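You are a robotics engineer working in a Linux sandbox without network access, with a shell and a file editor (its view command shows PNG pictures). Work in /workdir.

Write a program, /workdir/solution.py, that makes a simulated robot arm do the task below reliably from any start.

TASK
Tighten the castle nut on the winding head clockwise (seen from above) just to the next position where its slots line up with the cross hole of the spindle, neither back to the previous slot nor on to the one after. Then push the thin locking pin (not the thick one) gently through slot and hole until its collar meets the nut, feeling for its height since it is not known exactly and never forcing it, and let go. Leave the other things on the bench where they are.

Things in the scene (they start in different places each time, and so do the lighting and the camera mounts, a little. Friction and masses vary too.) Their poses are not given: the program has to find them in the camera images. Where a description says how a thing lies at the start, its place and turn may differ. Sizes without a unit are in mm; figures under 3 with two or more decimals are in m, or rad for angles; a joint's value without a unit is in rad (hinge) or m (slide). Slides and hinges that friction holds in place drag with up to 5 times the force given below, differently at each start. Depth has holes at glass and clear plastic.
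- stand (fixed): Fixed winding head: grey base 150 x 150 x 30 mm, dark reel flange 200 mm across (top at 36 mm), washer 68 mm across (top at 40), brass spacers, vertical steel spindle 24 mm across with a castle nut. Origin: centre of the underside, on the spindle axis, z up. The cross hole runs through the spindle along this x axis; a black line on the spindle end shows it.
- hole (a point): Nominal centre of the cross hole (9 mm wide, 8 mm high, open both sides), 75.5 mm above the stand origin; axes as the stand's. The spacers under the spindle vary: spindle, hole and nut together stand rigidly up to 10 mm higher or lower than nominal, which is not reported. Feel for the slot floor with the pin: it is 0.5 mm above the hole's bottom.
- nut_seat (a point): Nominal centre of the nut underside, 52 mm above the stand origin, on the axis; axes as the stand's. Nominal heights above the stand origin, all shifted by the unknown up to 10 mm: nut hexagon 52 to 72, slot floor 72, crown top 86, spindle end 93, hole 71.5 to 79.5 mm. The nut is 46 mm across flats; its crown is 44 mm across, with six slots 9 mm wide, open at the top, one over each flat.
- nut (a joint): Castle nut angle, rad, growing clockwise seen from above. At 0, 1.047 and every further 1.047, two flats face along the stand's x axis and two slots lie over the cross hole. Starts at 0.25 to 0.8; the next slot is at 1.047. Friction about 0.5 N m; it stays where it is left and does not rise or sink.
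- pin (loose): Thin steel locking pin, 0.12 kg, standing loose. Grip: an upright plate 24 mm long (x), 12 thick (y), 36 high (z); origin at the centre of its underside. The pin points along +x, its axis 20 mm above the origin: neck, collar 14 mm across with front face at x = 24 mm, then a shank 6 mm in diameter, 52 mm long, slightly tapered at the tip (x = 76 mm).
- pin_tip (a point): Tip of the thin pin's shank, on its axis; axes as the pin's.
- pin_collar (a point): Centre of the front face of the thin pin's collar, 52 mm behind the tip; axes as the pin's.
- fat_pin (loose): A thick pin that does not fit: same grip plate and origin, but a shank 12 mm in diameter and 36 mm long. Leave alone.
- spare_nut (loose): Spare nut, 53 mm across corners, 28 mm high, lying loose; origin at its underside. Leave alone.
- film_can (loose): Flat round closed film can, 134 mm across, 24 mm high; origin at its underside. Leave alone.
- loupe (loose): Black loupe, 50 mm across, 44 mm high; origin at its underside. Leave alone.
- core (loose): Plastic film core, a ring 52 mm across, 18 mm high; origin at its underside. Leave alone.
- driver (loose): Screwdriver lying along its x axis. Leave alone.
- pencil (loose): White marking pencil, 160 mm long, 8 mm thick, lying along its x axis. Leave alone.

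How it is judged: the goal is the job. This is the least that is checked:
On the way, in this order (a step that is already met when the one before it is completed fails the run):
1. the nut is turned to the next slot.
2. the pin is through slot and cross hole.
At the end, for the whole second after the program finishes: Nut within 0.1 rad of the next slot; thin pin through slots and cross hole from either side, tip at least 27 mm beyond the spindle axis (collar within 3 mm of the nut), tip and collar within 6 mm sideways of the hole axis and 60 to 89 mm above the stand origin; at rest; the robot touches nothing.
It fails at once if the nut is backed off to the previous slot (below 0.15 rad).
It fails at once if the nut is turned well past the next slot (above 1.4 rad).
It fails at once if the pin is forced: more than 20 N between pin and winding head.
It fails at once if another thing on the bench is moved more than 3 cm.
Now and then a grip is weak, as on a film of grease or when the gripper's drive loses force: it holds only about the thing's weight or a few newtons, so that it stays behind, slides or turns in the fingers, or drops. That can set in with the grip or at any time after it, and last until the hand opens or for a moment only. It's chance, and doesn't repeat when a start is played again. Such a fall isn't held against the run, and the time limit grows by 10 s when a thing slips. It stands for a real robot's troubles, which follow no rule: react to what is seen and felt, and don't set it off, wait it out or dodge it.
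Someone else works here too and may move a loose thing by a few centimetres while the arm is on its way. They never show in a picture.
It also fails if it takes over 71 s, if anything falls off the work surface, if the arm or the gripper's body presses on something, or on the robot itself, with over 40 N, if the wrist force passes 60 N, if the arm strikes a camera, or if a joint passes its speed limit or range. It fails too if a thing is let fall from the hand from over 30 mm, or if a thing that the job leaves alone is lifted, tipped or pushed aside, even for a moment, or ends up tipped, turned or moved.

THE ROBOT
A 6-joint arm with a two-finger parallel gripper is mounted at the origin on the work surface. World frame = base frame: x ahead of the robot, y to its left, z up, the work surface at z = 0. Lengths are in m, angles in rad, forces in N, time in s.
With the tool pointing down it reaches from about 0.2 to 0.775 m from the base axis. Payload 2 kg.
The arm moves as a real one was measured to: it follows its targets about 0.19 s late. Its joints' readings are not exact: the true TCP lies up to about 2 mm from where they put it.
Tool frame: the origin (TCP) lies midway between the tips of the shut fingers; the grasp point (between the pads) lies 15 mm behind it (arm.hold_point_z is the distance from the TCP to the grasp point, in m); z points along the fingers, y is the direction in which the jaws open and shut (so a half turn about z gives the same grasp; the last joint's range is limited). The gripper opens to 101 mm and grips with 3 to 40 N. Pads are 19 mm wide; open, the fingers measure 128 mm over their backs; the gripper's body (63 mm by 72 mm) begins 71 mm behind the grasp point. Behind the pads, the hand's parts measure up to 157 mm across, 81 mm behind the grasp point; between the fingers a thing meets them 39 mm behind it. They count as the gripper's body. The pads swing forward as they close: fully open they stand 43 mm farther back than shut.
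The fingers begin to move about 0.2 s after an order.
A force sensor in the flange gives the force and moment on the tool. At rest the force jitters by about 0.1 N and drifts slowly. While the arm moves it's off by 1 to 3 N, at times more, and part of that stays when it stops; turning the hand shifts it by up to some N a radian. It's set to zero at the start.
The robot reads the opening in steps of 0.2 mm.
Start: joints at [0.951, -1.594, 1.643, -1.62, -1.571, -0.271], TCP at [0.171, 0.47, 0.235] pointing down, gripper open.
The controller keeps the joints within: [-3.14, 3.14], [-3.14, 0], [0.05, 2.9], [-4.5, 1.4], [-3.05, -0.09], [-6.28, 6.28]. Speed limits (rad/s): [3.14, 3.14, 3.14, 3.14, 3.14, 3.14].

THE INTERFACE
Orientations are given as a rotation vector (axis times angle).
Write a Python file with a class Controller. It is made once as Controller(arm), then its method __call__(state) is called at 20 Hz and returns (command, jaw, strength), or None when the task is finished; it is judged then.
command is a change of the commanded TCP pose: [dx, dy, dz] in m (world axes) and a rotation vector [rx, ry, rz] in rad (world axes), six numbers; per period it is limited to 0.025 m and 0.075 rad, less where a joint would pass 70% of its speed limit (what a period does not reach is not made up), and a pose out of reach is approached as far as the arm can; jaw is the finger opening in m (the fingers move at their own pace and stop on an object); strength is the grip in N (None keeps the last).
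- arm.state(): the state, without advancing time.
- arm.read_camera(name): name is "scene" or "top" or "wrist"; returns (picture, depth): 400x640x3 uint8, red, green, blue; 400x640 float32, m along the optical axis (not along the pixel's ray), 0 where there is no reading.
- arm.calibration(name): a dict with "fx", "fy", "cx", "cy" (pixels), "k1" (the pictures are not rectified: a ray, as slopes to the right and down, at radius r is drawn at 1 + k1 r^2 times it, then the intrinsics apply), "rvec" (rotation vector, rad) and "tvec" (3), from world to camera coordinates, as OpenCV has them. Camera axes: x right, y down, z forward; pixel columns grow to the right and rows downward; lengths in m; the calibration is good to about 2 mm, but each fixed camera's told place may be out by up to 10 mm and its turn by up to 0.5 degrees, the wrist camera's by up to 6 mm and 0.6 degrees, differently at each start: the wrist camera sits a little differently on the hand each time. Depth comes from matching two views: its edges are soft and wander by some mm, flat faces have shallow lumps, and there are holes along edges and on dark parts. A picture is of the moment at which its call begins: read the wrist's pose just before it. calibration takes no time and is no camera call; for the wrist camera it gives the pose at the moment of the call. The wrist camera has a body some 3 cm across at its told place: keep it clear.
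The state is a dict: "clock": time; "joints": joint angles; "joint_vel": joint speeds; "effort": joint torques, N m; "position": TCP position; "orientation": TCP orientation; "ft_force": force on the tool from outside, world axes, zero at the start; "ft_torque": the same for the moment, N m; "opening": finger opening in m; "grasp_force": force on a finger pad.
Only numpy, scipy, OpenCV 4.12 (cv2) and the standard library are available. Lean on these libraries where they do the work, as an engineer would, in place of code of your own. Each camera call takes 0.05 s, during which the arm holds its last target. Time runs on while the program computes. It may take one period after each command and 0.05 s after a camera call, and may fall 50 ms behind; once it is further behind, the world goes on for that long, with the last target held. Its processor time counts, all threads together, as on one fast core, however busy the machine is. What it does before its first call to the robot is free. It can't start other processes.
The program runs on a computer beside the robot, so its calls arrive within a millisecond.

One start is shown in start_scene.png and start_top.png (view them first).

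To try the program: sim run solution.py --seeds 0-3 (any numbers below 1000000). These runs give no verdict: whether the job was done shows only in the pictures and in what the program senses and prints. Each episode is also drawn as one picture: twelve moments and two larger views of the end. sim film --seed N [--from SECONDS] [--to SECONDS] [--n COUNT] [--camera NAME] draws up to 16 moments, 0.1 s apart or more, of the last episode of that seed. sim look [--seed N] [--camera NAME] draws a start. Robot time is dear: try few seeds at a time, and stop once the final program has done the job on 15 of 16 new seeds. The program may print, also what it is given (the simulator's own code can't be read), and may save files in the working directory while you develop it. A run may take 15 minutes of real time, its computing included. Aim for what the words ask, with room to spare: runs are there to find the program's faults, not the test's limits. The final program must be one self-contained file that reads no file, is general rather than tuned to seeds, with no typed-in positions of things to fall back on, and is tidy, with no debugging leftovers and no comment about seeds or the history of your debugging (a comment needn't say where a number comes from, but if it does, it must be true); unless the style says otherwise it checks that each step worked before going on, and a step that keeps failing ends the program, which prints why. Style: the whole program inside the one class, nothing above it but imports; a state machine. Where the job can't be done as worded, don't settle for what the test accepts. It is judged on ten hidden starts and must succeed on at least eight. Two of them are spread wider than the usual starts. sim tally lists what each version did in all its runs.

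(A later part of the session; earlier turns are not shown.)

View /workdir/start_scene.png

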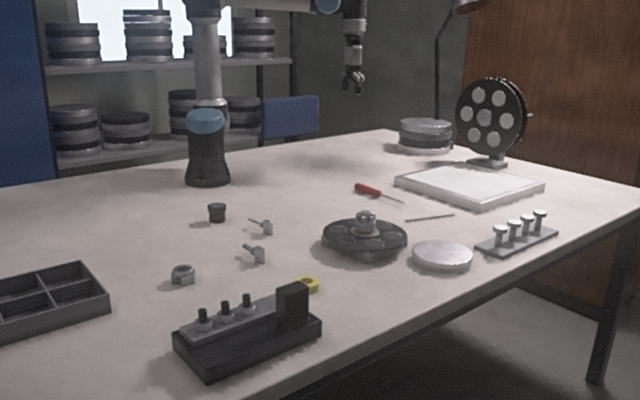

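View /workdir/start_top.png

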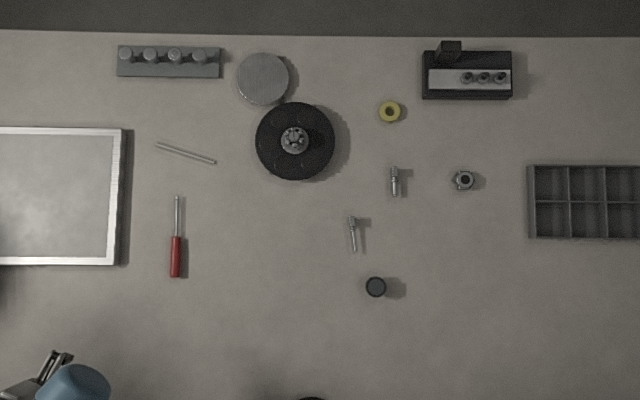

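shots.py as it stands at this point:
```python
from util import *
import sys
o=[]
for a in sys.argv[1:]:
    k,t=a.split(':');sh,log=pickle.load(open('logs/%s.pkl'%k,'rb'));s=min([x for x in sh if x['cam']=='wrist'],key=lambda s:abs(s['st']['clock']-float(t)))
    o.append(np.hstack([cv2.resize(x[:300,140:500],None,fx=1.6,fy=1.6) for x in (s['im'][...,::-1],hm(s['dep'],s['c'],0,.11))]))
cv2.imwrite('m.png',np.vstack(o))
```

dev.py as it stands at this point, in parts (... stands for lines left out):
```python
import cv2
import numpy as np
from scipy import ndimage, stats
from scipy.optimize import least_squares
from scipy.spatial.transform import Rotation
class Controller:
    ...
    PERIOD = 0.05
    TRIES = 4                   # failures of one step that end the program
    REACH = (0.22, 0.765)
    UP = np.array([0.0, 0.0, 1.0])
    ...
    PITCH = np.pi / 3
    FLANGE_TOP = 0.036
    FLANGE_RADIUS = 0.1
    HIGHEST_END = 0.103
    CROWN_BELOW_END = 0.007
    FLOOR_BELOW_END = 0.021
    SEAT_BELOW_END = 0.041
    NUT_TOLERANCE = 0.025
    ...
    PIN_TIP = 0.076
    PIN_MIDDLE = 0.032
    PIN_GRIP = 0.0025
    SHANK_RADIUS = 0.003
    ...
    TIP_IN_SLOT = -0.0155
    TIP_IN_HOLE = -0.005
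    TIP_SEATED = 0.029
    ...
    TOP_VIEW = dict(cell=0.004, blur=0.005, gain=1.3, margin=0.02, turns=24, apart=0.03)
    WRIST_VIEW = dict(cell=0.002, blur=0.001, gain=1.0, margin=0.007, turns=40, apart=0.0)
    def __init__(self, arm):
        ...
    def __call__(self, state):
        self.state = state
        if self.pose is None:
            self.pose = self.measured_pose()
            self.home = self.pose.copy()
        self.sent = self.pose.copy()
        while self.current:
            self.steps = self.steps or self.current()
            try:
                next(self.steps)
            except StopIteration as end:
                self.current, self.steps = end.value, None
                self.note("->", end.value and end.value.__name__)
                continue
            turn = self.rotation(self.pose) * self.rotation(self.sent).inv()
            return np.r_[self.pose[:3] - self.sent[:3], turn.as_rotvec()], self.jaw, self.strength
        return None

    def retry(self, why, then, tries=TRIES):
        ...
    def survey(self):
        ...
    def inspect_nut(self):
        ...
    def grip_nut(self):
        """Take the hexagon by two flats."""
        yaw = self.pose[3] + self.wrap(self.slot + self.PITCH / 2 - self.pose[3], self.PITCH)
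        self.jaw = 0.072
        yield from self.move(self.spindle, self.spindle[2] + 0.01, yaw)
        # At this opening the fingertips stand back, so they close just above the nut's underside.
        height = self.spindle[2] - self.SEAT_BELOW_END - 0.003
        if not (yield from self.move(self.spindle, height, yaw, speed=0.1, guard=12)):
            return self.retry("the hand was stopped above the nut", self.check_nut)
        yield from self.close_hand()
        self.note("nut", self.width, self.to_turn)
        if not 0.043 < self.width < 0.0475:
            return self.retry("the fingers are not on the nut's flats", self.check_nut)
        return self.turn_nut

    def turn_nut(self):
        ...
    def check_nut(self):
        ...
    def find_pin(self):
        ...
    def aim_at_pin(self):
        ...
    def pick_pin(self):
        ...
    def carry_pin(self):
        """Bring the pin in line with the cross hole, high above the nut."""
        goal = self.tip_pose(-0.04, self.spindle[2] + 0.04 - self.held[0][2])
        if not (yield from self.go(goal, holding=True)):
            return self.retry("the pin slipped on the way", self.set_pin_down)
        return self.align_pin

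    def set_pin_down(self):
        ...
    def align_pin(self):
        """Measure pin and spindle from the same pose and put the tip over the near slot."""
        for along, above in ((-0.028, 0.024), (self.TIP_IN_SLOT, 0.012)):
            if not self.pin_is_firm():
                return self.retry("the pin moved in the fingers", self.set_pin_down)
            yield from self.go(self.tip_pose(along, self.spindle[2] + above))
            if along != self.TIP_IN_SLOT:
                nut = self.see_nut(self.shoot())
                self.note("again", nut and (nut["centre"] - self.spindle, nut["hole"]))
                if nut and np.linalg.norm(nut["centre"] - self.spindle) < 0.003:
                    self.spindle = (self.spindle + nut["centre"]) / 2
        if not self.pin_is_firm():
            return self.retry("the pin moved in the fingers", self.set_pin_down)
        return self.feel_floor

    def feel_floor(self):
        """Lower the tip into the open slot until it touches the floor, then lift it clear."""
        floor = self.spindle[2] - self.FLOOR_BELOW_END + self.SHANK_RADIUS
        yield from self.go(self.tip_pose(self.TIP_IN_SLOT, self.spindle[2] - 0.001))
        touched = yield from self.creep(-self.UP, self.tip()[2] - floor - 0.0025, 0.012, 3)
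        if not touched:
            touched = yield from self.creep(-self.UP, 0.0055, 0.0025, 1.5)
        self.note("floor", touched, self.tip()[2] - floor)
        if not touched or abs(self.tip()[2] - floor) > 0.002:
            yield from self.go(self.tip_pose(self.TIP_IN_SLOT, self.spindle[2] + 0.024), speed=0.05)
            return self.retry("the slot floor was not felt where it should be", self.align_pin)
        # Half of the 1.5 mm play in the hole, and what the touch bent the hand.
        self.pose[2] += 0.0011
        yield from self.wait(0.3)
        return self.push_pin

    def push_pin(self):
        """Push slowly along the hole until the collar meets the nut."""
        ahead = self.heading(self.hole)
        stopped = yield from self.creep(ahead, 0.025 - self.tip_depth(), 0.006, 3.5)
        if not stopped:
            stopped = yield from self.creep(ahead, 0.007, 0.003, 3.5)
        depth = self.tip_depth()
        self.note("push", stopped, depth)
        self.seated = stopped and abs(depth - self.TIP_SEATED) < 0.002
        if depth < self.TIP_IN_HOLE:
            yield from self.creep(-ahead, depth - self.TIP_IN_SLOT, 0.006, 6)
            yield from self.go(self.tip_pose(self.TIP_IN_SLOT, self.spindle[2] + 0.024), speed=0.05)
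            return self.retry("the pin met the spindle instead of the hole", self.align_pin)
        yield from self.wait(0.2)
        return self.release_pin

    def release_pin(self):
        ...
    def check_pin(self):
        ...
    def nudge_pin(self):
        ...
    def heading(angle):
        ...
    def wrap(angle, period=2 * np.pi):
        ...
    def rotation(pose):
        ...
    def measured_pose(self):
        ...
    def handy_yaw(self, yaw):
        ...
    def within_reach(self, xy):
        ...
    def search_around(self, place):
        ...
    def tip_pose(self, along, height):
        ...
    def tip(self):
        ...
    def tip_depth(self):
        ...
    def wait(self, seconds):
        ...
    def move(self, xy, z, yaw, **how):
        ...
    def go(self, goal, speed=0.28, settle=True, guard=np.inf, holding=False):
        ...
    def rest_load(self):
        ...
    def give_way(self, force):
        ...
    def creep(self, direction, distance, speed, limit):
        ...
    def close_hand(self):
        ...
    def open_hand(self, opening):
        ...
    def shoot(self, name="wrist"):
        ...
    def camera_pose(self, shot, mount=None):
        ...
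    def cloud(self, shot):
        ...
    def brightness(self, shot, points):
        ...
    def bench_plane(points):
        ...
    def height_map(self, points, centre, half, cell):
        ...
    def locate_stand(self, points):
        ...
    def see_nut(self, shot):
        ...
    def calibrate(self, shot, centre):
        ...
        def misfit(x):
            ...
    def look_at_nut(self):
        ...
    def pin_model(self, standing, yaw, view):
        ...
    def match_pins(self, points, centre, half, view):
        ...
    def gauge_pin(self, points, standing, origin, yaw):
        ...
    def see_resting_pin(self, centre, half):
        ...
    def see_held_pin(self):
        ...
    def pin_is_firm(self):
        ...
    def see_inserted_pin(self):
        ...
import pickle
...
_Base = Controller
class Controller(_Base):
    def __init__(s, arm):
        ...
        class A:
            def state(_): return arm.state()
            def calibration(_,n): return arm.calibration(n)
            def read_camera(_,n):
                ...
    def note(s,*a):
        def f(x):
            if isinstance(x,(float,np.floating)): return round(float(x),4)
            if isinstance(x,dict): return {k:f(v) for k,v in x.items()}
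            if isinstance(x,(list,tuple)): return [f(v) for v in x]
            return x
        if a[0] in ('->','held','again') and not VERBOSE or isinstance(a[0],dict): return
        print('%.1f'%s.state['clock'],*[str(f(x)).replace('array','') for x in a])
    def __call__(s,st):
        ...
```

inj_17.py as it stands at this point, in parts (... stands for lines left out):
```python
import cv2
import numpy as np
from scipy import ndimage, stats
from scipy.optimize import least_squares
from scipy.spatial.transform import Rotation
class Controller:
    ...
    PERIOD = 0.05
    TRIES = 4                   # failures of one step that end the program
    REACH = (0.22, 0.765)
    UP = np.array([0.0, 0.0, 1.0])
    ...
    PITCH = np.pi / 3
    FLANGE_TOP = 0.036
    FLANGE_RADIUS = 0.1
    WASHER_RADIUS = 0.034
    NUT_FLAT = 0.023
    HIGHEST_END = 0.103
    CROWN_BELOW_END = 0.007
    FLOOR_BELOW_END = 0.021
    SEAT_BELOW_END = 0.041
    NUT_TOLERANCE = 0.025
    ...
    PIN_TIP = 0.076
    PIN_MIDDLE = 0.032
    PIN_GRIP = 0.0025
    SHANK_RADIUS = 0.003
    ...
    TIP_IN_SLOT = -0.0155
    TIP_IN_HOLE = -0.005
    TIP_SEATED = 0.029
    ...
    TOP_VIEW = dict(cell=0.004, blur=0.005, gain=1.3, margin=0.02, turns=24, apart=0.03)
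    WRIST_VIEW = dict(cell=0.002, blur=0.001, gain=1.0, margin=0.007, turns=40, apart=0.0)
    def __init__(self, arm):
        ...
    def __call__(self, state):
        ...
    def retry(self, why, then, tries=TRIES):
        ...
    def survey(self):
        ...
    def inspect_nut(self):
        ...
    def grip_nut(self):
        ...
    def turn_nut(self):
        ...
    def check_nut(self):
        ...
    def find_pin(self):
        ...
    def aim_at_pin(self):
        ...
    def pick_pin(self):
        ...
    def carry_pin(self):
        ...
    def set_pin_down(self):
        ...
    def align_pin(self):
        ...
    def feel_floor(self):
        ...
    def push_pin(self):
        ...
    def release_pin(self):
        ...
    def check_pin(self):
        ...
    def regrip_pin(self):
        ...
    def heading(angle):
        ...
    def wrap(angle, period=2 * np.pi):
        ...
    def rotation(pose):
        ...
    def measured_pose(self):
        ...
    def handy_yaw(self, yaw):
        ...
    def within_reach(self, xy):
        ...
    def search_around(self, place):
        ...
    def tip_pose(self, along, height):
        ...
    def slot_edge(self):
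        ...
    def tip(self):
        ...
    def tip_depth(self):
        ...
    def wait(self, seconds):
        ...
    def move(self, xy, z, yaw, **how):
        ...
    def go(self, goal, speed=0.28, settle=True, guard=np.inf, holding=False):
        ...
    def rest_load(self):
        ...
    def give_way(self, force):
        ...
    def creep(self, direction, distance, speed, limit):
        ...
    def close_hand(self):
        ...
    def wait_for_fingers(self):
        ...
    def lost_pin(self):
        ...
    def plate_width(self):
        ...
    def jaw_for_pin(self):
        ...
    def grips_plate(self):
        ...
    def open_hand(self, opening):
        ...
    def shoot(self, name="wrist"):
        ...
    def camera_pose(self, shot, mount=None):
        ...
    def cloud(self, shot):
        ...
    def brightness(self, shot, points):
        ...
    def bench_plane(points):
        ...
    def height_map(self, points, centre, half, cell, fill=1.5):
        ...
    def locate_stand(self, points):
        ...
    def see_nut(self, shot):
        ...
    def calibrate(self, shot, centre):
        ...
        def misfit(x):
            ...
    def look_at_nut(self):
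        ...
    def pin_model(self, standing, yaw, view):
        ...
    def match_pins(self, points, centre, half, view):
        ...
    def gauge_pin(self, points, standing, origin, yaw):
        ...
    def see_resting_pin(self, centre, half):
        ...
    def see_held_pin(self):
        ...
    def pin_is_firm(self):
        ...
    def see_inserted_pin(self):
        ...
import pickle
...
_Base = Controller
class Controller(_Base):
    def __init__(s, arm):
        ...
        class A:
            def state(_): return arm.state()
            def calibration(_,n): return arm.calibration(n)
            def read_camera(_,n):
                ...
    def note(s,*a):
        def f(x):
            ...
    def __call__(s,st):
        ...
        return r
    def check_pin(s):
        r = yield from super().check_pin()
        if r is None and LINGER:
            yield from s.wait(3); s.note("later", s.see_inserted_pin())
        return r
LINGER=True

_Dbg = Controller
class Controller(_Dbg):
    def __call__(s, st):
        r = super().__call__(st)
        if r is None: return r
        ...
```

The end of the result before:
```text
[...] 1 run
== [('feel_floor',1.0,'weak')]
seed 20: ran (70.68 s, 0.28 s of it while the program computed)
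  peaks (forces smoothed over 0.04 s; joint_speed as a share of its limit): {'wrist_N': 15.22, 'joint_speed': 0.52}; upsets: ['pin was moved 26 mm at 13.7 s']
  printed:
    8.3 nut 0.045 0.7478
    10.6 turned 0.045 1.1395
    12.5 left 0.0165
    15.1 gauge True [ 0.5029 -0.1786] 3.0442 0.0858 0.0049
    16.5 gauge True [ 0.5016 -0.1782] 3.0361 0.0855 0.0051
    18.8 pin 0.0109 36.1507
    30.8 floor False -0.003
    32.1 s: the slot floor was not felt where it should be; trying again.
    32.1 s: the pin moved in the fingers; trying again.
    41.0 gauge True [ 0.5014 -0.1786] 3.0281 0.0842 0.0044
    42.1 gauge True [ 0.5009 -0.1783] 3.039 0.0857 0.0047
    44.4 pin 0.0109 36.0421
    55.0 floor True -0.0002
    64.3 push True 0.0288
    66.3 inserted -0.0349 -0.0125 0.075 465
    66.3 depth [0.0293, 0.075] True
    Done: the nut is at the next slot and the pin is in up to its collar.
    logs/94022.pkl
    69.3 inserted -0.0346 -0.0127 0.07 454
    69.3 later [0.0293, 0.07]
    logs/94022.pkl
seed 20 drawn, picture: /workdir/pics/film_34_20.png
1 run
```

```bash
cd /workdir; python3 shots.py 31124:24.5 31124:25.5 31124:28.6
```

View /workdir/m.png

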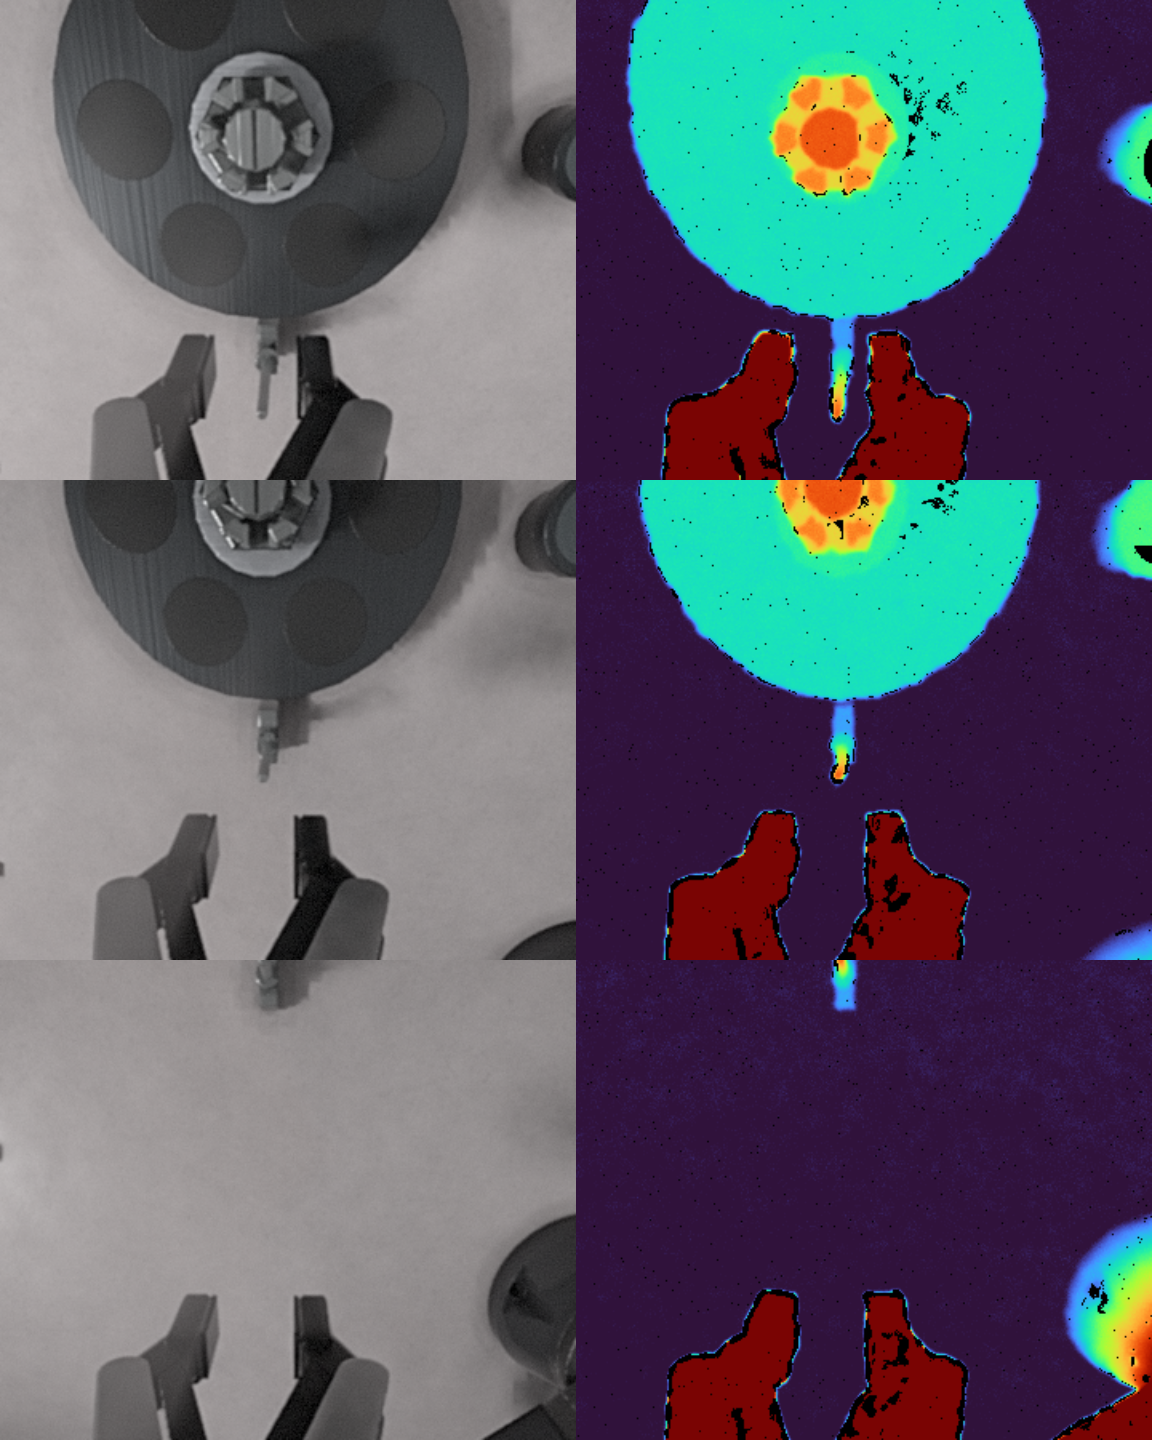

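```bash
cd /workdir; python3 - <<'E'
s=open('main.part').read()
s=s.replace("self.tip_pose(-0.04, self.spindle[2] + 0.04 - self.held[0][2])","self.tip_pose(-0.022, self.spindle[2] + 0.045)")
a=s.index("        for along, above in ((-0.028");b=s.index("        return self.feel_floor")
s=s[:a]+'''        if self.pin_is_firm():
            nut = self.see_nut(self.shoot())
            self.note("again", nut and (nut["centre"] - self.spindle, nut["hole"]))
            if nut and np.linalg.norm(nut["centre"] - self.spindle) < 0.005:
                self.spindle = (self.spindle + nut["centre"]) / 2
            yield from self.go(self.tip_pose(self.TIP_IN_SLOT, self.spindle[2] + 0.012))
            if self.pin_is_firm():
                return self.feel_floor
        return self.retry("the pin moved in the fingers", self.set_pin_down)
'''+s[b+len("        return self.feel_floor\n"):]
s=s.replace("self.tip_pose(self.TIP_IN_SLOT, self.spindle[2] + 0.024), speed=0.05","self.tip_pose(self.TIP_IN_SLOT, self.spindle[2] + 0.03), speed=0.05")
open('main.part','w').write(s)
s=open('dbg.part').read().replace("LINGER=True","LINGER=False").replace("('->','held','again')","('->','held')")
open('dbg.part','w').write(s)
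E
cat > build.sh <<'E'
cat main.part vis.part | grep -v "self.note(" > solution.py
cat main.part vis.part dbg.part > dev.py
E
bash build.sh; awk 'length>100{print FILENAME": "FNR": "length}' solution.py; cat solution.py | head -520 | tail -470
```

```bash
cd /workdir; sed -n '520,$p' solution.py
```

```text
solution.py: 128: 102
solution.py: 194: 102
solution.py: 311: 106
solution.py: 433: 103
solution.py: 467: 104
solution.py: 756: 102
solution.py: 785: 102
    TOP_VIEW = dict(cell=0.004, blur=0.005, gain=1.3, margin=0.02, turns=24, apart=0.03)
    WRIST_VIEW = dict(cell=0.002, blur=0.001, gain=1.0, margin=0.007, turns=40, apart=0.0)

    def __init__(self, arm):
        cv2.setNumThreads(1)
        self.arm = arm
        self.current, self.steps, self.failures = self.survey, None, {}
        self.state = self.pose = self.sent = self.home = None
        self.jaw, self.strength = 0.1, 40
        self.rays = {}              # per camera, the ray of each pixel
        self.mount = np.zeros(6)    # wrist camera's mounting error: turn and shift
        self.sightings = []         # views of the spindle that the mount is fitted to
        self.spindle = None         # centre of the spindle end
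        self.hole = None            # heading in which the pin goes in
        self.slot = None            # heading of one of the nut's slots
        self.to_turn = None         # clockwise angle still to turn the nut
        self.places = []            # where to look for the pin: (xy, yaw, height of the hand)
        self.spot = None            # free place on the bench where the pin may be set down
        self.touched = False        # the pin has been handled, so it may have fallen over
        self.pin = None             # the pin at rest
        self.held = None            # the pin in the hand: tip and direction in tool axes
        self.width = None           # opening on the gripped thing
        self.free_force = None      # force reading just before gripping
        self.seated = False         # the collar was felt against the nut
        self.inserted = None        # the released pin: place of its tip along the hole, and sag

    def __call__(self, state):
        self.state = state
        if self.pose is None:
            self.pose = self.measured_pose()
            self.home = self.pose.copy()
        self.sent = self.pose.copy()
        while self.current:
            self.steps = self.steps or self.current()
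            try:
                next(self.steps)
            except StopIteration as end:
                self.current, self.steps = end.value, None
                continue
            turn = self.rotation(self.pose) * self.rotation(self.sent).inv()
            return np.r_[self.pose[:3] - self.sent[:3], turn.as_rotvec()], self.jaw, self.strength
        return None

    def retry(self, why, then, tries=TRIES):
        """Count a failed step; go on with a recovery state, or stop if it keeps failing."""
        self.failures[why] = self.failures.get(why, 0) + 1
        if self.failures[why] >= tries:
            print(f"Stopped: {why} ({tries} times).")
            return None
        print(f"{self.state['clock']:.1f} s: {why}; trying again.")
        return then

    # ------------------------------------------------------------------ states: the nut

    def survey(self):
        """Find the winding head and things shaped like the pin in the top camera."""
        if np.abs(self.pose - self.home).max() > 0.01:
            yield from self.move(self.pose, self.home[2], self.pose[3], settle=False)
            yield from self.go(self.home)
        points = np.vstack([self.cloud(self.shoot("top")) for _ in range(4)])
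        yield
        if self.hole is None:
            axis = self.locate_stand(points)
            if axis is None:
                return self.retry("the winding head is not in the top view", self.survey)
            self.spindle = np.r_[axis, self.HIGHEST_END]
        matches = self.match_pins(points, (0.3, 0.0), 0.6, self.TOP_VIEW)
        self.places = [(origin + self.PIN_MIDDLE * self.heading(yaw)[:2], yaw, 0.125)
                       for _, origin, yaw in matches
                       if self.REACH[0] < np.linalg.norm(origin) < self.REACH[1] + 0.02][:4]
        return self.inspect_nut if self.hole is None else self.find_pin

    def inspect_nut(self):
        """Look at the nut from three sides, which also calibrates the wrist camera's mount."""
        views = []
        for back, turn in ((0.0, 0.0), (0.06, -0.8), (0.02, -1.6)):
            yaw = self.home[3] + turn
            yield from self.move(self.spindle - back * self.heading(yaw), self.spindle[2] + 0.03, yaw)
            views.append(self.look_at_nut())
        if None in views:
            return self.retry("the nut cannot be made out", self.inspect_nut)
        outward = np.arctan2(self.spindle[1], self.spindle[0])
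        self.hole = outward + self.wrap(views[-1]["hole"] - outward, np.pi)
        self.to_turn = np.median([(view["slot"] - view["hole"]) % self.PITCH for view in views])
        self.slot = self.hole + self.to_turn
        return self.grip_nut

    def grip_nut(self):
        """Take the hexagon by two flats."""
        yaw = self.pose[3] + self.wrap(self.slot + self.PITCH / 2 - self.pose[3], self.PITCH)
        self.jaw = 0.072
        yield from self.move(self.spindle, self.spindle[2] + 0.01, yaw)
        # At this opening the fingertips stand back, so they close just above the nut's underside.
        height = self.spindle[2] - self.SEAT_BELOW_END - 0.003
        if not (yield from self.move(self.spindle, height, yaw, speed=0.1, guard=12)):
            return self.retry("the hand was stopped above the nut", self.check_nut)
        yield from self.close_hand()
        if not 0.043 < self.width < 0.0475:
            return self.retry("the fingers are not on the nut's flats", self.check_nut)
        return self.turn_nut

    def turn_nut(self):
        """Turn about the spindle; stop if the fingers ride up the hexagon's corners."""
        zero = self.free_force
        n = int(abs(self.to_turn) / 0.02) + 1
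        for i in range(n + 9):
            if i < n:
                self.pose[3] -= self.to_turn / n
            self.give_way(self.state["ft_force"] - zero)
            yield
            if self.state["opening"] > self.width + 0.003:
                self.pose[3] = self.measured_pose()[3]
                break
        return self.check_nut

    def check_nut(self):
        """Let go and see whether the slots lie over the hole."""
        yield from self.open_hand(0.072)
        yaw, height = self.pose[3], self.spindle[2] + 0.02
        yield from self.move(self.pose, height, yaw, settle=False)
        yield from self.move(self.spindle - 0.06 * self.heading(yaw), height, yaw)
        nut = self.look_at_nut()
        if nut is None:
            return self.retry("the nut cannot be made out", self.check_nut)
        self.hole += self.wrap(nut["hole"] - self.hole, np.pi)
        self.slot = nut["slot"]
        halfway = self.to_turn / 2
        self.to_turn = halfway + self.wrap(self.slot - self.hole - halfway, self.PITCH)
        if abs(self.to_turn) > self.NUT_TOLERANCE:
            return self.retry("the slots are not over the hole", self.grip_nut, tries=6)
        return self.find_pin

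    # ------------------------------------------------------------------ states: fetching the pin

    def find_pin(self):
        """Look at one likely place after another until the thin pin is seen."""
        while self.places:
            place, yaw, height = self.places.pop(0)
            yaw = self.handy_yaw(yaw)
            height = max(height, self.spindle[2] + 0.03)
            yield from self.move(self.pose, max(self.pose[2], self.spindle[2] + 0.02),
                                 self.pose[3], settle=False)
            self.jaw = 0.03
            yield from self.move(self.within_reach(place - 0.04 * self.heading(yaw)[:2]), height, yaw)
            self.pin = self.see_resting_pin(place, 0.2)
            if self.pin:
                return self.aim_at_pin
        return self.retry("the thin pin is not to be seen", self.survey, tries=3)

    def aim_at_pin(self):
        """Hover over the plate until a fresh look agrees, for the pin may have been moved."""
        self.jaw = self.jaw_for_pin()
        for _ in range(3):
            yaw = self.pose[3] + self.wrap(self.pin["yaw"] - self.pose[3])
            grip = self.pin["origin"] + self.PIN_GRIP * self.heading(yaw)
            if np.linalg.norm(grip[:2]) > self.REACH[1] + 0.01:
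                print("Stopped: the thin pin is out of reach.")
                return None
            if np.linalg.norm(grip[:2] - self.pose[:2]) > 0.04 or abs(yaw - self.pose[3]) > 0.5:
                yield from self.move(grip, self.pose[2], yaw, settle=False)
            yield from self.move(grip, grip[2] + 0.06, yaw)
            before, self.pin = self.pin, self.see_resting_pin(grip + 0.03 * self.heading(yaw), 0.12)
            if self.pin is None:
                break
            if (np.linalg.norm(self.pin["origin"] - before["origin"]) < 0.005
                    and abs(self.wrap(self.pin["yaw"] - yaw)) < 0.1):
                return self.pick_pin
        self.search_around(grip)
        return self.retry("the pin is not where it was seen", self.find_pin)

    def pick_pin(self):
        """Grip the plate, lift, and see that the pin came along squarely."""
        yaw = self.pose[3] + self.wrap(self.pin["yaw"] - self.pose[3])
        grip = self.pin["origin"] + self.PIN_GRIP * self.heading(yaw)
        standing = self.pin["standing"]
        self.held, self.touched = None, True
        self.search_around(grip)
        yield from self.move(grip, self.pose[2], yaw, settle=False)
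        if not (yield from self.move(grip, grip[2] + (0.006 if standing else 0.0), yaw,
                                     speed=0.08, guard=10)):
            return self.retry("the hand was stopped above the pin", self.find_pin)
        yield from self.close_hand()
        if not self.grips_plate():
            yield from self.open_hand(self.jaw_for_pin())
            return self.retry("the pin is not gripped firmly by its plate", self.find_pin)
        if grip[2] == 0:
            self.spot = (grip, yaw)
        yield from self.move(grip, self.spindle[2] + 0.04, yaw, speed=0.15)
        self.held = self.see_held_pin()
        if self.held is None or abs(self.held[1][2]) > 0.1:
            return self.retry("the pin slipped when lifted", self.set_pin_down)
        return self.carry_pin

    def carry_pin(self):
        """Bring the pin in line with the cross hole, high above the nut."""
        goal = self.tip_pose(-0.022, self.spindle[2] + 0.045)
        if not (yield from self.go(goal, holding=True)):
            return self.retry("the pin slipped on the way", self.set_pin_down)
        return self.align_pin

    def set_pin_down(self):
        """After a slip: stand the pin on the bench if it is still in the hand, then look for it."""
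        yield from self.wait_for_fingers()
        if self.state["opening"] < 0.002 and abs(self.pose[3] - self.hole) < 0.05:
            return self.release_pin     # lost at the head, where it may hang in the slot
        if self.state["opening"] > 0.002:
            place, yaw = self.spot
            yield from self.go(np.r_[self.pose[:2], self.spindle[2] + 0.04, self.pose[3:]],
                               speed=0.1, settle=False)
            self.width = self.state["opening"]
            yield from self.move(place, self.pose[2], self.handy_yaw(yaw), holding=True)
            yield from self.wait_for_fingers()
        if self.state["opening"] > 0.002:
            self.held = self.see_held_pin()
            height, pitch = 0.085, 0.0
            if self.held:
                tip, direction = self.held
                pitch = -np.arctan2(direction[2], direction[0])
                below = -self.rotation([0, 0, 0, 0, pitch]).apply(tip)[2]
                height = below + (0.02 if self.pin["standing"] else 0.007) + 0.006
            yield from self.go(np.r_[self.pose[:2], height, self.pose[3], pitch], speed=0.15)
            yield from self.creep(-self.UP, height - 0.003, 0.012, 3)
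            yield from self.open_hand(self.state["opening"] + 0.02)
            yield from self.go(self.pose + [0, 0, 0.05, 0, 0], settle=False)
        self.search_around(self.pose[:3] + 0.02 * self.heading(self.pose[3]))
        return self.find_pin

    # ------------------------------------------------------------------ states: locking the nut

    def align_pin(self):
        """Measure pin and spindle from the same pose and put the tip over the near slot."""
        if self.pin_is_firm():
            nut = self.see_nut(self.shoot())
            if nut and np.linalg.norm(nut["centre"] - self.spindle) < 0.005:
                self.spindle = (self.spindle + nut["centre"]) / 2
            yield from self.go(self.tip_pose(self.TIP_IN_SLOT, self.spindle[2] + 0.012))
            if self.pin_is_firm():
                return self.feel_floor
        return self.retry("the pin moved in the fingers", self.set_pin_down)

    def feel_floor(self):
        """Lower the tip into the open slot until it touches the floor, then lift it clear."""
        floor = self.slot_edge()[2]
        yield from self.go(self.tip_pose(self.TIP_IN_SLOT, self.spindle[2] - 0.001))
        touched = yield from self.creep(-self.UP, self.tip()[2] - floor - 0.0025, 0.012, 3)
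        if not touched:
            touched = yield from self.creep(-self.UP, 0.0055, 0.0025, 1.5)
        if not touched or abs(self.tip()[2] - floor) > 0.002:
            yield from self.go(self.tip_pose(self.TIP_IN_SLOT, self.spindle[2] + 0.03), speed=0.05)
            return self.retry("the slot floor was not felt where it should be", self.align_pin)
        # Half of the 1.5 mm play in the hole, and what the touch bent the hand.
        self.pose[2] += 0.0011
        yield from self.wait(0.3)
        return self.push_pin

    def push_pin(self):
        """Push slowly along the hole until the collar meets the nut."""
        ahead = self.heading(self.hole)
        stopped = yield from self.creep(ahead, max(0.025 - self.tip_depth(), 0), 0.006, 3.5)
        if not stopped and not self.lost_pin():
            stopped = yield from self.creep(ahead, self.TIP_SEATED + 0.007 - self.tip_depth(), 0.003, 3.5)
        depth = self.tip_depth()
        self.seated = stopped and depth > self.TIP_SEATED - 0.002
        if depth < self.TIP_IN_HOLE:
            yield from self.creep(-ahead, max(depth - self.TIP_IN_SLOT, 0), 0.006, 6)
            yield from self.go(self.tip_pose(self.TIP_IN_SLOT, self.spindle[2] + 0.03), speed=0.05)
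            return self.retry("the pin met the spindle instead of the hole", self.align_pin)
        yield from self.wait(0.2)
        return self.release_pin

    def release_pin(self):
        """Open the fingers and rise clear of the pin."""
        yield from self.open_hand(self.jaw_for_pin() + 0.004)
        yield from self.go(np.r_[self.pose[:2], self.spindle[2] + 0.02, self.pose[3:]],
                           speed=0.1, settle=False)
        return self.check_pin

    def check_pin(self):
        """See that the pin stayed in, up to its collar."""
        ahead = self.heading(self.hole)
        yield from self.move(self.spindle - 0.08 * ahead, self.spindle[2] + 0.02, self.hole)
        self.inserted = self.see_inserted_pin()
        if self.inserted is None:
            self.search_around(self.spindle - 0.09 * ahead)
            return self.retry("the pin is not in the hole", self.find_pin)
        if self.inserted[0] < self.TIP_SEATED - (0.0015 if self.seated else 0.0005):
            return self.retry("the collar is not against the nut", self.regrip_pin)
        print("Done: the nut is at the next slot and the pin is in up to its collar.")
        return None

    def regrip_pin(self):
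        """Take a pin that hangs partly in the head by its plate again, and level it."""
        depth, sag = self.inserted
        self.jaw, self.seated = 0.032, False
        self.pin["standing"] = True
        self.held = (np.array([self.PIN_TIP - self.PIN_GRIP, 0, -0.014]), np.array([1.0, 0, 0]))
        turn = self.rotation([0, 0, 0, self.hole, -sag])
        tip = self.slot_edge() + turn.apply([depth + self.NUT_FLAT, 0, 0])
        grip = np.r_[tip - turn.apply(self.held[0]), self.hole, -sag]
        yield from self.go(grip + np.r_[turn.apply([0, 0, -0.045]), 0, 0])
        if not (yield from self.go(grip, speed=0.06, guard=8)):
            return self.retry("the hand was stopped above the pin", self.release_pin)
        yield from self.close_hand()
        if not self.grips_plate():
            return self.retry("the pin is not gripped firmly by its plate", self.release_pin)
        level = self.tip_pose(depth, self.slot_edge()[2] + 0.0006)
        if not (yield from self.go(level, speed=0.02, guard=8)):
            return self.retry("the pin cannot be levelled", self.release_pin)
        return self.push_pin

    # ------------------------------------------------------------------ poses

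    @staticmethod
    def heading(angle):
        """Level unit vector(s) at an angle from the world's x axis."""
        angle = np.asarray(angle, float)
        return np.stack([np.cos(angle), np.sin(angle), np.zeros_like(angle)], -1)

    @staticmethod
    def wrap(angle, period=2 * np.pi):
        return (angle + period / 2) % period - period / 2

    @staticmethod
    def rotation(pose):
        return Rotation.from_euler("ZYX", [pose[3], pose[4], np.pi])

    def measured_pose(self):
        yaw, pitch, _ = Rotation.from_rotvec(self.state["orientation"]).as_euler("ZYX")
        if self.pose is not None:
            yaw = self.pose[3] + self.wrap(yaw - self.pose[3])
        return np.r_[self.state["position"], yaw, pitch]

    def handy_yaw(self, yaw):
        """The same heading, wound so that turning there and back to the hole is shortest."""
        middle = self.hole + np.clip((self.pose[3] - self.hole) / 2, -0.6, 0.6)
        return middle + self.wrap(yaw - middle)

    def within_reach(self, xy):
        radius = np.linalg.norm(xy)
        return xy * np.clip(radius, *self.REACH) / radius

    def search_around(self, place):
        """Plan to look for the pin at a place, then beyond it and short of it."""
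        yaw = self.pose[3]
        self.places = [(place[:2] + shift * self.heading(yaw)[:2], yaw, height)
                       for shift, height in ((0.0, 0.14), (0.12, 0.2), (-0.14, 0.2))]

    def tip_pose(self, along, height):
        """Hand pose that holds the pin level, in line with the hole, with its tip as given."""
        tip, direction = self.held
        pose = np.r_[self.spindle[:2] + along * self.heading(self.hole)[:2], height,
                     self.hole, -np.arctan2(direction[2], direction[0])]
        pose[:3] -= self.rotation(pose).apply(tip)
        return pose

    def slot_edge(self):
        """Where the pin's axis is when it rests on the outer edge of the near slot's floor."""
        return (self.spindle - self.NUT_FLAT * self.heading(self.hole)
                + (self.SHANK_RADIUS - self.FLOOR_BELOW_END) * self.UP)

    def tip(self):
        return self.pose[:3] + self.rotation(self.pose).apply(self.held[0])

    def tip_depth(self):
        return (self.tip() - self.spindle) @ self.heading(self.hole)

    # ------------------------------------------------------------------ moving and feeling

    def wait(self, seconds):
        for _ in range(round(seconds / self.PERIOD)):
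            yield

    def move(self, xy, z, yaw, **how):
        """Go to a pose with the tool pointing down."""
        return (yield from self.go(np.r_[xy[:2], z, yaw, 0.0], **how))

    def go(self, goal, speed=0.28, settle=True, guard=np.inf, holding=False):
        """Move smoothly. False if stopped by a force over guard or, when holding, by a slip."""
        zero = self.state["ft_force"]
        for _ in range(2):
            start = self.pose.copy()
            distance, angle = np.linalg.norm((goal - start)[:3]), np.linalg.norm((goal - start)[3:])
            seconds = max(distance / speed, 1.8 * np.sqrt(distance), angle / 0.9, 0.6 * np.sqrt(angle))
            n = int(seconds / self.PERIOD) + 1
            for i in range(1, n + 1 + 14 * settle):
                u = min(i / n, 1)
                self.pose = start + u * u * (3 - 2 * u) * (goal - start)
                yield
                if np.linalg.norm(self.state["ft_force"] - zero) > guard:
                    self.pose = self.measured_pose()
                    return False
                if holding and self.lost_pin():
                    return False
                error = np.abs(self.measured_pose() - goal)
                if i >= n and error[:3].max() < 0.0002 and error[3:].max() < 0.002:
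                    return True
            if not settle or error.max() < 0.003:
                break
            # The arm cut some steps short: start again from where it really is.
            self.pose = self.measured_pose()
            self.sent = self.pose.copy()
        return True

    def rest_load(self):
        """Mean force and moment over a short pause, as the zero for what follows."""
        loads = []
        for _ in range(4):
            yield
            loads.append([self.state["ft_force"], self.state["ft_torque"]])
        return np.mean(loads, axis=0)

    def give_way(self, force):
        """Shift the hand a little along a force that is clearly more than noise."""
        self.pose[:3] += np.clip((force - np.clip(force, -2, 2)) * 1e-5, -3e-4, 3e-4)

    def creep(self, direction, distance, speed, limit):
        """Move the held pin slowly, giving way sideways. True if stopped by a resistance over limit."""
        zero, _ = yield from self.rest_load()
        n = int(abs(distance) / speed / self.PERIOD) + 1
        for i in range(n + 4):
            if i < n:
                self.pose[:3] += direction * distance / n
            yield
            force = self.state["ft_force"] - zero
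            if -force @ direction > limit or np.linalg.norm(force) > 10:
                self.pose[:3] += direction * ((self.state["position"] - self.pose[:3]) @ direction)
                return True
            if self.lost_pin():
                break
            self.give_way(force - direction * (force @ direction))
        return False

    def close_hand(self):
        """Shut the fingers, letting what they meet centre the hand, and note the opening."""
        self.free_force, _ = yield from self.rest_load()
        self.jaw = 0.0
        for _ in range(12):
            self.give_way(self.state["ft_force"] - self.free_force)
            yield
        yield from self.wait_for_fingers()
        self.width = self.state["opening"]

    def wait_for_fingers(self):
        """Until the closing fingers press steadily on something or on each other."""
        openings = []
        for _ in range(24):
            yield
            openings.append(self.state["opening"])
            if (len(openings) >= 5 and np.ptp(openings[-5:]) < 0.0003
                    and (openings[-1] < 0.002 or self.state["grasp_force"] > 0.5)):
                break

    def lost_pin(self):
        return self.state["opening"] < self.width - 0.003

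    def plate_width(self):
        return 0.012 if self.pin["standing"] else 0.036

    def jaw_for_pin(self):
        return self.plate_width() + 0.016

    def grips_plate(self):
        return (abs(self.width - self.plate_width()) < 0.003
                and self.state["grasp_force"] > self.strength / 3)

    def open_hand(self, opening):
        self.jaw = opening
        for _ in range(20):
            yield
            if self.state["opening"] > opening - 0.002:
```

```text
            if self.state["opening"] > opening - 0.002:
                break

    # ------------------------------------------------------------------ cameras

    def shoot(self, name="wrist"):
        """Take a picture; depth becomes points in camera axes (NaN where there is none)."""
        state, cal = self.arm.state(), self.arm.calibration(name)
        picture, depth = self.arm.read_camera(name)
        if name not in self.rays:
            v, u = np.mgrid[:depth.shape[0], :depth.shape[1]]
            drawn = np.dstack([(u - cal["cx"]) / cal["fx"], (v - cal["cy"]) / cal["fy"]])
            slope = drawn
            for _ in range(4):
                slope = drawn / (1 + cal["k1"] * (slope ** 2).sum(2, keepdims=True))
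            self.rays[name] = np.dstack([slope, np.ones(depth.shape)]).astype(np.float32)
        turn = Rotation.from_rotvec(cal["rvec"]).inv()
        return dict(name=name, cal=cal, turn=turn, place=-turn.apply(cal["tvec"]),
                    tcp=state["position"], tool=Rotation.from_rotvec(state["orientation"]),
                    grey=cv2.cvtColor(picture, cv2.COLOR_RGB2GRAY).astype(np.float32),
                    points=(self.rays[name] * depth[..., None])[depth > 0])

    def camera_pose(self, shot, mount=None):
        """Camera-to-world matrix and place, with the wrist mount's error taken out."""
        if shot["name"] != "wrist":
            return shot["turn"].as_matrix(), shot["place"]
        mount = self.mount if mount is None else mount
        return ((shot["turn"] * Rotation.from_rotvec(mount[:3])).as_matrix(),
                shot["place"] + shot["turn"].apply(mount[3:]))

    def cloud(self, shot):
        turn, place = self.camera_pose(shot)
        return shot["points"] @ turn.T.astype(np.float32) + place.astype(np.float32)

    def brightness(self, shot, points):
        """Grey values of the picture at world points (any shape, last axis xyz)."""
        turn, place = self.camera_pose(shot)
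        cal, q = shot["cal"], (points - place) @ turn
        slope = q[..., :2] / q[..., 2:]
        slope = slope * (1 + cal["k1"] * (slope ** 2).sum(-1, keepdims=True))
        pixel = [slope[..., 1] * cal["fy"] + cal["cy"], slope[..., 0] * cal["fx"] + cal["cx"]]
        return ndimage.map_coordinates(shot["grey"], pixel, order=1, mode="nearest")

    @staticmethod
    def bench_plane(points):
        """The work surface as z = a x + b y + c."""
        p = points[::11].astype(float)
        design = np.c_[p[:, :2], np.ones(len(p))]
        plane = np.zeros(3)
        for band in (0.02, 0.008, 0.004, 0.0025):
            near = np.abs(p[:, 2] - design @ plane) < band
            plane = np.linalg.lstsq(design[near], p[near, 2], rcond=None)[0]
        return plane

    def height_map(self, points, centre, half, cell, fill=1.5):
        """Heights over the bench on a square grid (rows y, columns x), and its corner."""
        plane = self.bench_plane(points)
        corner, size = np.asarray(centre[:2]) - half, int(2 * half / cell) + 1
        height = points[:, 2] - points[:, :2] @ plane[:2] - plane[2]
        index = np.rint((points[:, :2] - corner) / cell).astype(int)
        keep = (index >= 0).all(1) & (index < size).all(1) & (height > -0.02) & (height < 0.115)
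        flat = index[keep, 1] * size + index[keep, 0]
        count, total = (np.bincount(flat, w, size * size).reshape(size, size)
                        for w in (None, height[keep]))
        grid = total / np.maximum(count, 1)
        gap, nearest = ndimage.distance_transform_edt(count == 0, return_indices=True)
        return np.where(gap < fill, grid[tuple(nearest)], 0).astype(np.float32), corner

    # ------------------------------------------------------------------ seeing the winding head

    def locate_stand(self, points):
        """Rough axis of the winding head: a 200 mm disc with a tall nut in the middle."""
        cell = 0.004
        grid, corner = self.height_map(points, (0.25, 0.0), 0.75, cell, fill=10)
        r = np.hypot(*np.mgrid[-29:30, -29:30]) * cell
        model = np.select([r < 0.022, r < 0.1], [0.08, 0.036], 0).astype(np.float32)
        score = cv2.matchTemplate(grid, model, cv2.TM_CCOEFF_NORMED)
        score[cv2.matchTemplate(grid, model, cv2.TM_SQDIFF) > 0.5 * (model ** 2).sum()] = 0
        _, best, _, at = cv2.minMaxLoc(score)
        return corner + (np.array(at) + 29) * cell if best > 0.6 else None

    def see_nut(self, shot):
        """Centre of the spindle end and the headings of the cross hole and of a slot, or None."""
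        cloud = self.cloud(shot)
        near = cloud[(np.hypot(*(cloud[:, :2] - self.spindle[:2]).T) < 0.04)
                     & (cloud[:, 2] > 0.05) & (cloud[:, 2] < self.spindle[2] + 0.01)].astype(float)
        if len(near) < 800:
            return None
        top = np.percentile(near[:, 2], 93)
        centre = np.median(near[np.abs(near[:, 2] - top) < 0.0025], axis=0)
        for _ in range(2):
            r = np.hypot(*(near[:, :2] - centre[:2]).T)
            end = (r < 0.014) & (np.abs(near[:, 2] - centre[2]) < 0.003)
            if (end & (r < 0.009)).sum() < 100:
                return None
            centre = np.r_[near[end, :2].mean(0), np.median(near[end & (r < 0.009), 2])]

        # The rim of the spindle end: the circle across which the picture darkens most.
        spokes = self.heading(np.linspace(0, 2 * np.pi, 48, endpoint=False))
        for step in (0.0004, 0.0001):
            shifts = np.mgrid[-6:7, -6:7, 0:1].reshape(3, -1).T * step
            inner, outer = (self.brightness(shot, centre + shifts[:, None] + radius * spokes)
                            for radius in (0.0112, 0.0125))
            contrast = np.clip((inner - outer) / (inner + outer + 10), -0.05, 0.3)
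            centre = centre + shifts[contrast.sum(1).argmax()]

        # The black line: the darkest chord through about the centre.
        along = np.linspace(-0.0095, 0.0095, 30)[:, None]
        hole, side = np.pi / 2, 0.0
        for turns, sides in ((np.linspace(-1.57, 1.57, 64), np.linspace(-12e-4, 12e-4, 7)),
                             (np.linspace(-0.06, 0.06, 25), np.linspace(-5e-4, 5e-4, 11))):
            a, s = (g.ravel() for g in np.meshgrid(hole + turns, side + sides))
            across = self.heading(a + np.pi / 2)[:, None]
            chord = centre + along * self.heading(a)[:, None] + s[:, None, None] * across
            line, left, right = (
                sum(self.brightness(shot, chord + (d + e) * across) for e in (-4e-4, 0, 4e-4))
                for d in (0, 0.0018, -0.0018))
            darkness = (1 - line / (np.minimum(left, right) + 1)).mean(1)
            hole, side = a[darkness.argmax()], s[darkness.argmax()]
        if darkness.max() < 0.12:
            return None
        centre = centre + side * self.heading(hole + np.pi / 2)

        # The slots: roughly from the six teeth in the depth, then from their edges in the picture.
        crown = centre - [0, 0, self.CROWN_BELOW_END]
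        offset = near - crown
        r = np.hypot(offset[:, 0], offset[:, 1])
        teeth = offset[(r > 0.0145) & (r < 0.023) & (np.abs(offset[:, 2]) < 0.002)]
        if len(teeth) < 100:
            return None
        rough = np.angle(-np.exp(6j * np.arctan2(teeth[:, 1], teeth[:, 0])).sum()) / 6
        tries = rough + np.linspace(-0.08, 0.08, 41)
        a = (tries[:, None] + np.arange(6) * self.PITCH)[..., None]
        middle = crown + np.linspace(0.0145, 0.0205, 10)[:, None] * self.heading(a)
        across, score = self.heading(a + np.pi / 2), 0
        for sign in (1, -1):
            tooth, floor = (self.brightness(shot, middle + sign * d * across).mean(2)
                            for d in (0.0051, 0.0039))
            score = score + np.clip((tooth - floor) / (tooth + floor + 10), -0.05, 0.3).sum(1)
        slot = tries[ndimage.gaussian_filter1d(score, 2).argmax()]
        return dict(centre=centre, hole=hole, slot=slot)

    def calibrate(self, shot, centre):
        """Refit the wrist camera's mount so that all views agree on the spindle and the bench."""
        turn, place = self.camera_pose(shot)
        plane = self.bench_plane(self.cloud(shot))
        xy = centre[:2] + np.array([[0, 0], [0.15, 0], [-0.15, 0], [0, 0.15], [0, -0.15]])
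        bench = np.c_[xy, xy @ plane[:2] + plane[2]]
        self.sightings.append((shot, (np.vstack([centre, bench]) - place) @ turn))

        def misfit(x):
            parts = [x[:6] * 0.03, x[9:] * 0.05]
            for view, seen in self.sightings:
                turn, place = self.camera_pose(view, x[:6])
                p = seen @ turn.T + place
                parts += [p[0] - x[6:9], p[1:, 2] - (p[1:, :2] - x[6:8]) @ x[9:]]
            return np.concatenate(parts) * 1000

        fit = least_squares(misfit, np.r_[self.mount, centre, 0, 0], x_scale=0.01)
        self.mount, self.spindle = fit.x[:6], fit.x[6:9]

    def look_at_nut(self):
        """Measure the nut and use the view to improve the calibration."""
        shot = self.shoot()
        nut = self.see_nut(shot)
        if nut:
            self.calibrate(shot, nut["centre"])
        return nut

    # ------------------------------------------------------------------ seeing the pin

    def pin_model(self, standing, yaw, view):
        """Height picture of a pin seen from above, and the patch in which to compare it."""
        cell, margin = view["cell"], view["margin"]
        n = int((0.05 + margin) / cell)
        v, u = np.mgrid[-n:n + 1, -n:n + 1] * cell
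        x = u * np.cos(yaw) + v * np.sin(yaw) + self.PIN_MIDDLE
        y = np.abs(v * np.cos(yaw) - u * np.sin(yaw))
        half, top, axis = (0.006, 0.036, 0.02) if standing else (0.018, 0.013, 0.006)
        parts = [(-0.012, 0.012, half, top), (0.012, 0.02, 0.004, axis + 0.003),
                 (0.02, 0.024, 0.007, axis + 0.006), (0.024, self.PIN_TIP, 0.003, axis + 0.002)]
        model = np.zeros_like(x)
        for start, stop, width, height in parts:
            cover = (np.clip(np.minimum(x - start, stop - x) / cell + 0.5, 0, 1)
                     * np.clip((width - y) / cell + 0.5, 0, 1))
            model = np.maximum(model, height * cover)
        patch = ((x > -0.012 - margin) & (x < self.PIN_TIP + 0.004)
                 & (y < np.where(x < 0.02, half, 0.005) + margin))
        model = view["gain"] * ndimage.gaussian_filter(model, view["blur"] / cell)
        return model.astype(np.float32), patch.astype(np.float32)

    def match_pins(self, points, centre, half, view):
        """Pin-shaped things near a place, best first: (standing, origin xy, yaw)."""
        cell = view["cell"]
        grid, corner = self.height_map(points, centre, half, cell)
        v, u = np.mgrid[:len(grid), :len(grid)] * cell
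        radius = np.hypot(u + corner[0] - self.spindle[0], v + corner[1] - self.spindle[1])
        grid = np.maximum(grid - self.FLANGE_TOP * (radius < self.FLANGE_RADIUS + cell), 0)
        grid = (grid * (radius > self.WASHER_RADIUS)).astype(np.float32)
        poses = [(standing, yaw) for standing in ((True, False) if self.touched else (True,))
                 for yaw in np.linspace(0, 2 * np.pi, view["turns"], endpoint=False)]
        misfit = []
        for standing, yaw in poses:
            model, patch = self.pin_model(standing, yaw, view)
            energy = (patch * model ** 2).sum()
            misfit.append(1 + (cv2.matchTemplate(grid ** 2, patch, cv2.TM_CCORR)
                               - 2 * cv2.matchTemplate(grid, patch * model, cv2.TM_CCORR)) / energy)
        misfit = np.array(misfit)
        best = misfit.min(0)
        peaks = np.argwhere((best == ndimage.minimum_filter(best, int(0.07 / cell))) & (best < 0.7))
        found = []
        for row, column in sorted(peaks, key=lambda peak: best[tuple(peak)]):
            standing, yaw = poses[misfit[:, row, column].argmin()]
            middle = corner + (np.array([column, row]) + len(model) // 2) * cell
            origin = middle - self.PIN_MIDDLE * self.heading(yaw)[:2]
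            if all(np.linalg.norm(origin - other) > view["apart"] for _, other, _ in found):
                found.append((standing, origin, yaw))
        return found

    def gauge_pin(self, points, standing, origin, yaw):
        """Measure a matched thing. The thin pin's pose, or None if it is something else."""
        plane = self.bench_plane(points)
        p = points[np.hypot(*(points[:, :2] - origin).T) < 0.11].astype(float)
        support = self.FLANGE_TOP * (np.linalg.norm(origin - self.spindle[:2]) < self.FLANGE_RADIUS)
        height = p[:, 2] - p[:, :2] @ plane[:2] - plane[2] - support
        low, plate_low, high, half = ((0.017, 0.031, 0.041, 0.012) if standing
                                      else (0.0055, 0.009, 0.018, 0.026))
        keep = ((height > low) & (height < high)
                & (np.hypot(*(p[:, :2] - self.spindle[:2]).T) > self.WASHER_RADIUS))
        p, height = p[keep, :2], height[keep]
        for _ in range(3):
            axes = self.heading([yaw, yaw + np.pi / 2])[:, :2]
            x, y = axes @ (p - origin).T
            plate = (x > -0.022) & (x < 0.016) & (np.abs(y) < half) & (height > plate_low)
            shank = (x > 0.03) & (x < 0.095) & (np.abs(y) < 0.009)
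            reach = np.sort(np.r_[x[shank], 1])
            shank &= x <= reach[np.argmax(np.diff(reach, append=2) > 0.003)]     # up to the first gap
            if plate.sum() < 60 or shank.sum() < 40:
                return None
            on_axis = shank | (plate & standing)
            slope, offset = np.polyfit(x[on_axis], y[on_axis], 1)
            rear, tip = np.percentile(x[plate], 2), np.percentile(x[shank], 99)
            origin = origin + [(rear + tip) / 2 - self.PIN_MIDDLE, offset] @ axes
            yaw += np.arctan(slope)
        width = np.sqrt(12) * np.std(y[shank] - slope * x[shank])
        if not 0.08 < tip - rear < 0.096 or width > 0.009:
            return None
        origin = origin + (np.mean(y[plate]) - offset) * axes[1]
        return dict(origin=np.r_[origin, support], yaw=yaw, standing=standing)

    def see_resting_pin(self, centre, half):
        """Look for the thin pin on the bench or the flange around a place."""
        shot = self.shoot()
        points = self.cloud(shot)
        points = points[points[:, 2] < shot["tcp"][2] - 0.005]
        for match in self.match_pins(points, centre, half, self.WRIST_VIEW)[:5]:
            pin = self.gauge_pin(points, *match)
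            if pin:
                return pin
        return None

    def see_held_pin(self):
        """Tip and direction of the held pin's shank in tool axes, or None."""
        shot = self.shoot()
        cloud = self.cloud(shot)
        cloud = cloud[(cloud[:, 2] > 0.05) & ((np.hypot(*(cloud[:, :2] - self.spindle[:2]).T) > 0.029)
                                              | (cloud[:, 2] > self.spindle[2] + 0.004))]
        p = shot["tool"].inv().apply(cloud - shot["tcp"])
        p = p[(p[:, 0] > 0.027) & (p[:, 0] < 0.1) & (np.abs(p[:, 1]) < 0.012)
              & (p[:, 2] > -0.06) & (p[:, 2] < 0.05)]
        ridge = []
        for x in np.arange(0.028, 0.1, 0.002):
            q = p[np.abs(p[:, 0] - x) < 0.001]
            if len(q) >= 10:
                top = np.percentile(q[:, 2], 12)
                ridge.append((x, q[q[:, 2] < top + 0.002, 1].mean(), top))
        if len(ridge) < 12:
            return None
        x, y, z = np.array(ridge).T
        slope, offset = stats.siegelslopes(z, x)
        on_line = np.abs(z - slope * x - offset) < 0.001
        if on_line.sum() < 12:
            return None
        slope, offset = np.polyfit(x[on_line], z[on_line], 1)
        shank = p[(np.abs(p[:, 2] - slope * p[:, 0] - offset - 0.001) < 0.0025)]
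        end = np.percentile(shank[:, 0], 99.5) + 0.0006      # soft depth edges shorten it
        if abs(slope) < 0.015:                              # level, as far as depth can tell
            slope, offset = 0.0, np.mean(z[on_line])
        side = np.mean(y[on_line])
        depth = offset + slope * end + self.SHANK_RADIUS * np.hypot(1, slope)
        direction = np.array([1, 0, slope]) / np.hypot(1, slope)
        return np.array([end, 0.0 if self.pin["standing"] else side, depth]), direction

    def pin_is_firm(self):
        """Measure the held pin again; False if it has shifted since the last look."""
        before, self.held = self.held, self.see_held_pin()
        return self.held is not None and np.linalg.norm(self.held[0] - before[0]) < 0.002

    def see_inserted_pin(self):
        """A released pin that rests in the near slot: how deep its tip is, and its sag, or None."""
        p = self.cloud(self.shoot()) - self.slot_edge()
        along, side = self.heading([self.hole, self.hole + np.pi / 2]) @ p.T
        up = p[:, 2]
        behind = ((along < -0.005) & (along > -0.095) & (np.abs(side) < 0.012) & (up < 0.024)
                  & (up + self.slot_edge()[2] > self.FLANGE_TOP + 0.012))
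        # The pin pivots on the slot's edge: the right sag puts most points on its upper faces.
        sags = np.arange(-0.03, 0.6, 0.005)[:, None]
        x = along[behind] * np.cos(sags) + up[behind] * np.sin(sags)
        z = up[behind] * np.cos(sags) - along[behind] * np.sin(sags)
        best = sum(np.exp(-((z - face) / 0.001) ** 2).sum(1) for face in (0.0025, 0.016)).argmax()
        plate = x[best, np.abs(z[best] - 0.016) < 0.003]
        if len(plate) > 150:
            rear, front = np.percentile(plate, [2, 98])
            if 0.017 < front - rear < 0.028:
                return (rear + front) / 2 + self.PIN_TIP - self.NUT_FLAT, sags[best, 0]
        # The plate has rolled aside: go by the tip that shows beyond the nut.
        beyond = ((along > 2 * self.NUT_FLAT) & (along < 0.06) & (np.abs(side) < 0.003)
                  & (np.abs(up - 0.003) < 0.002))
        if beyond.sum() > 10:
            return np.percentile(along[beyond], 98) + 0.002 - self.NUT_FLAT, 0.0
        return None
```

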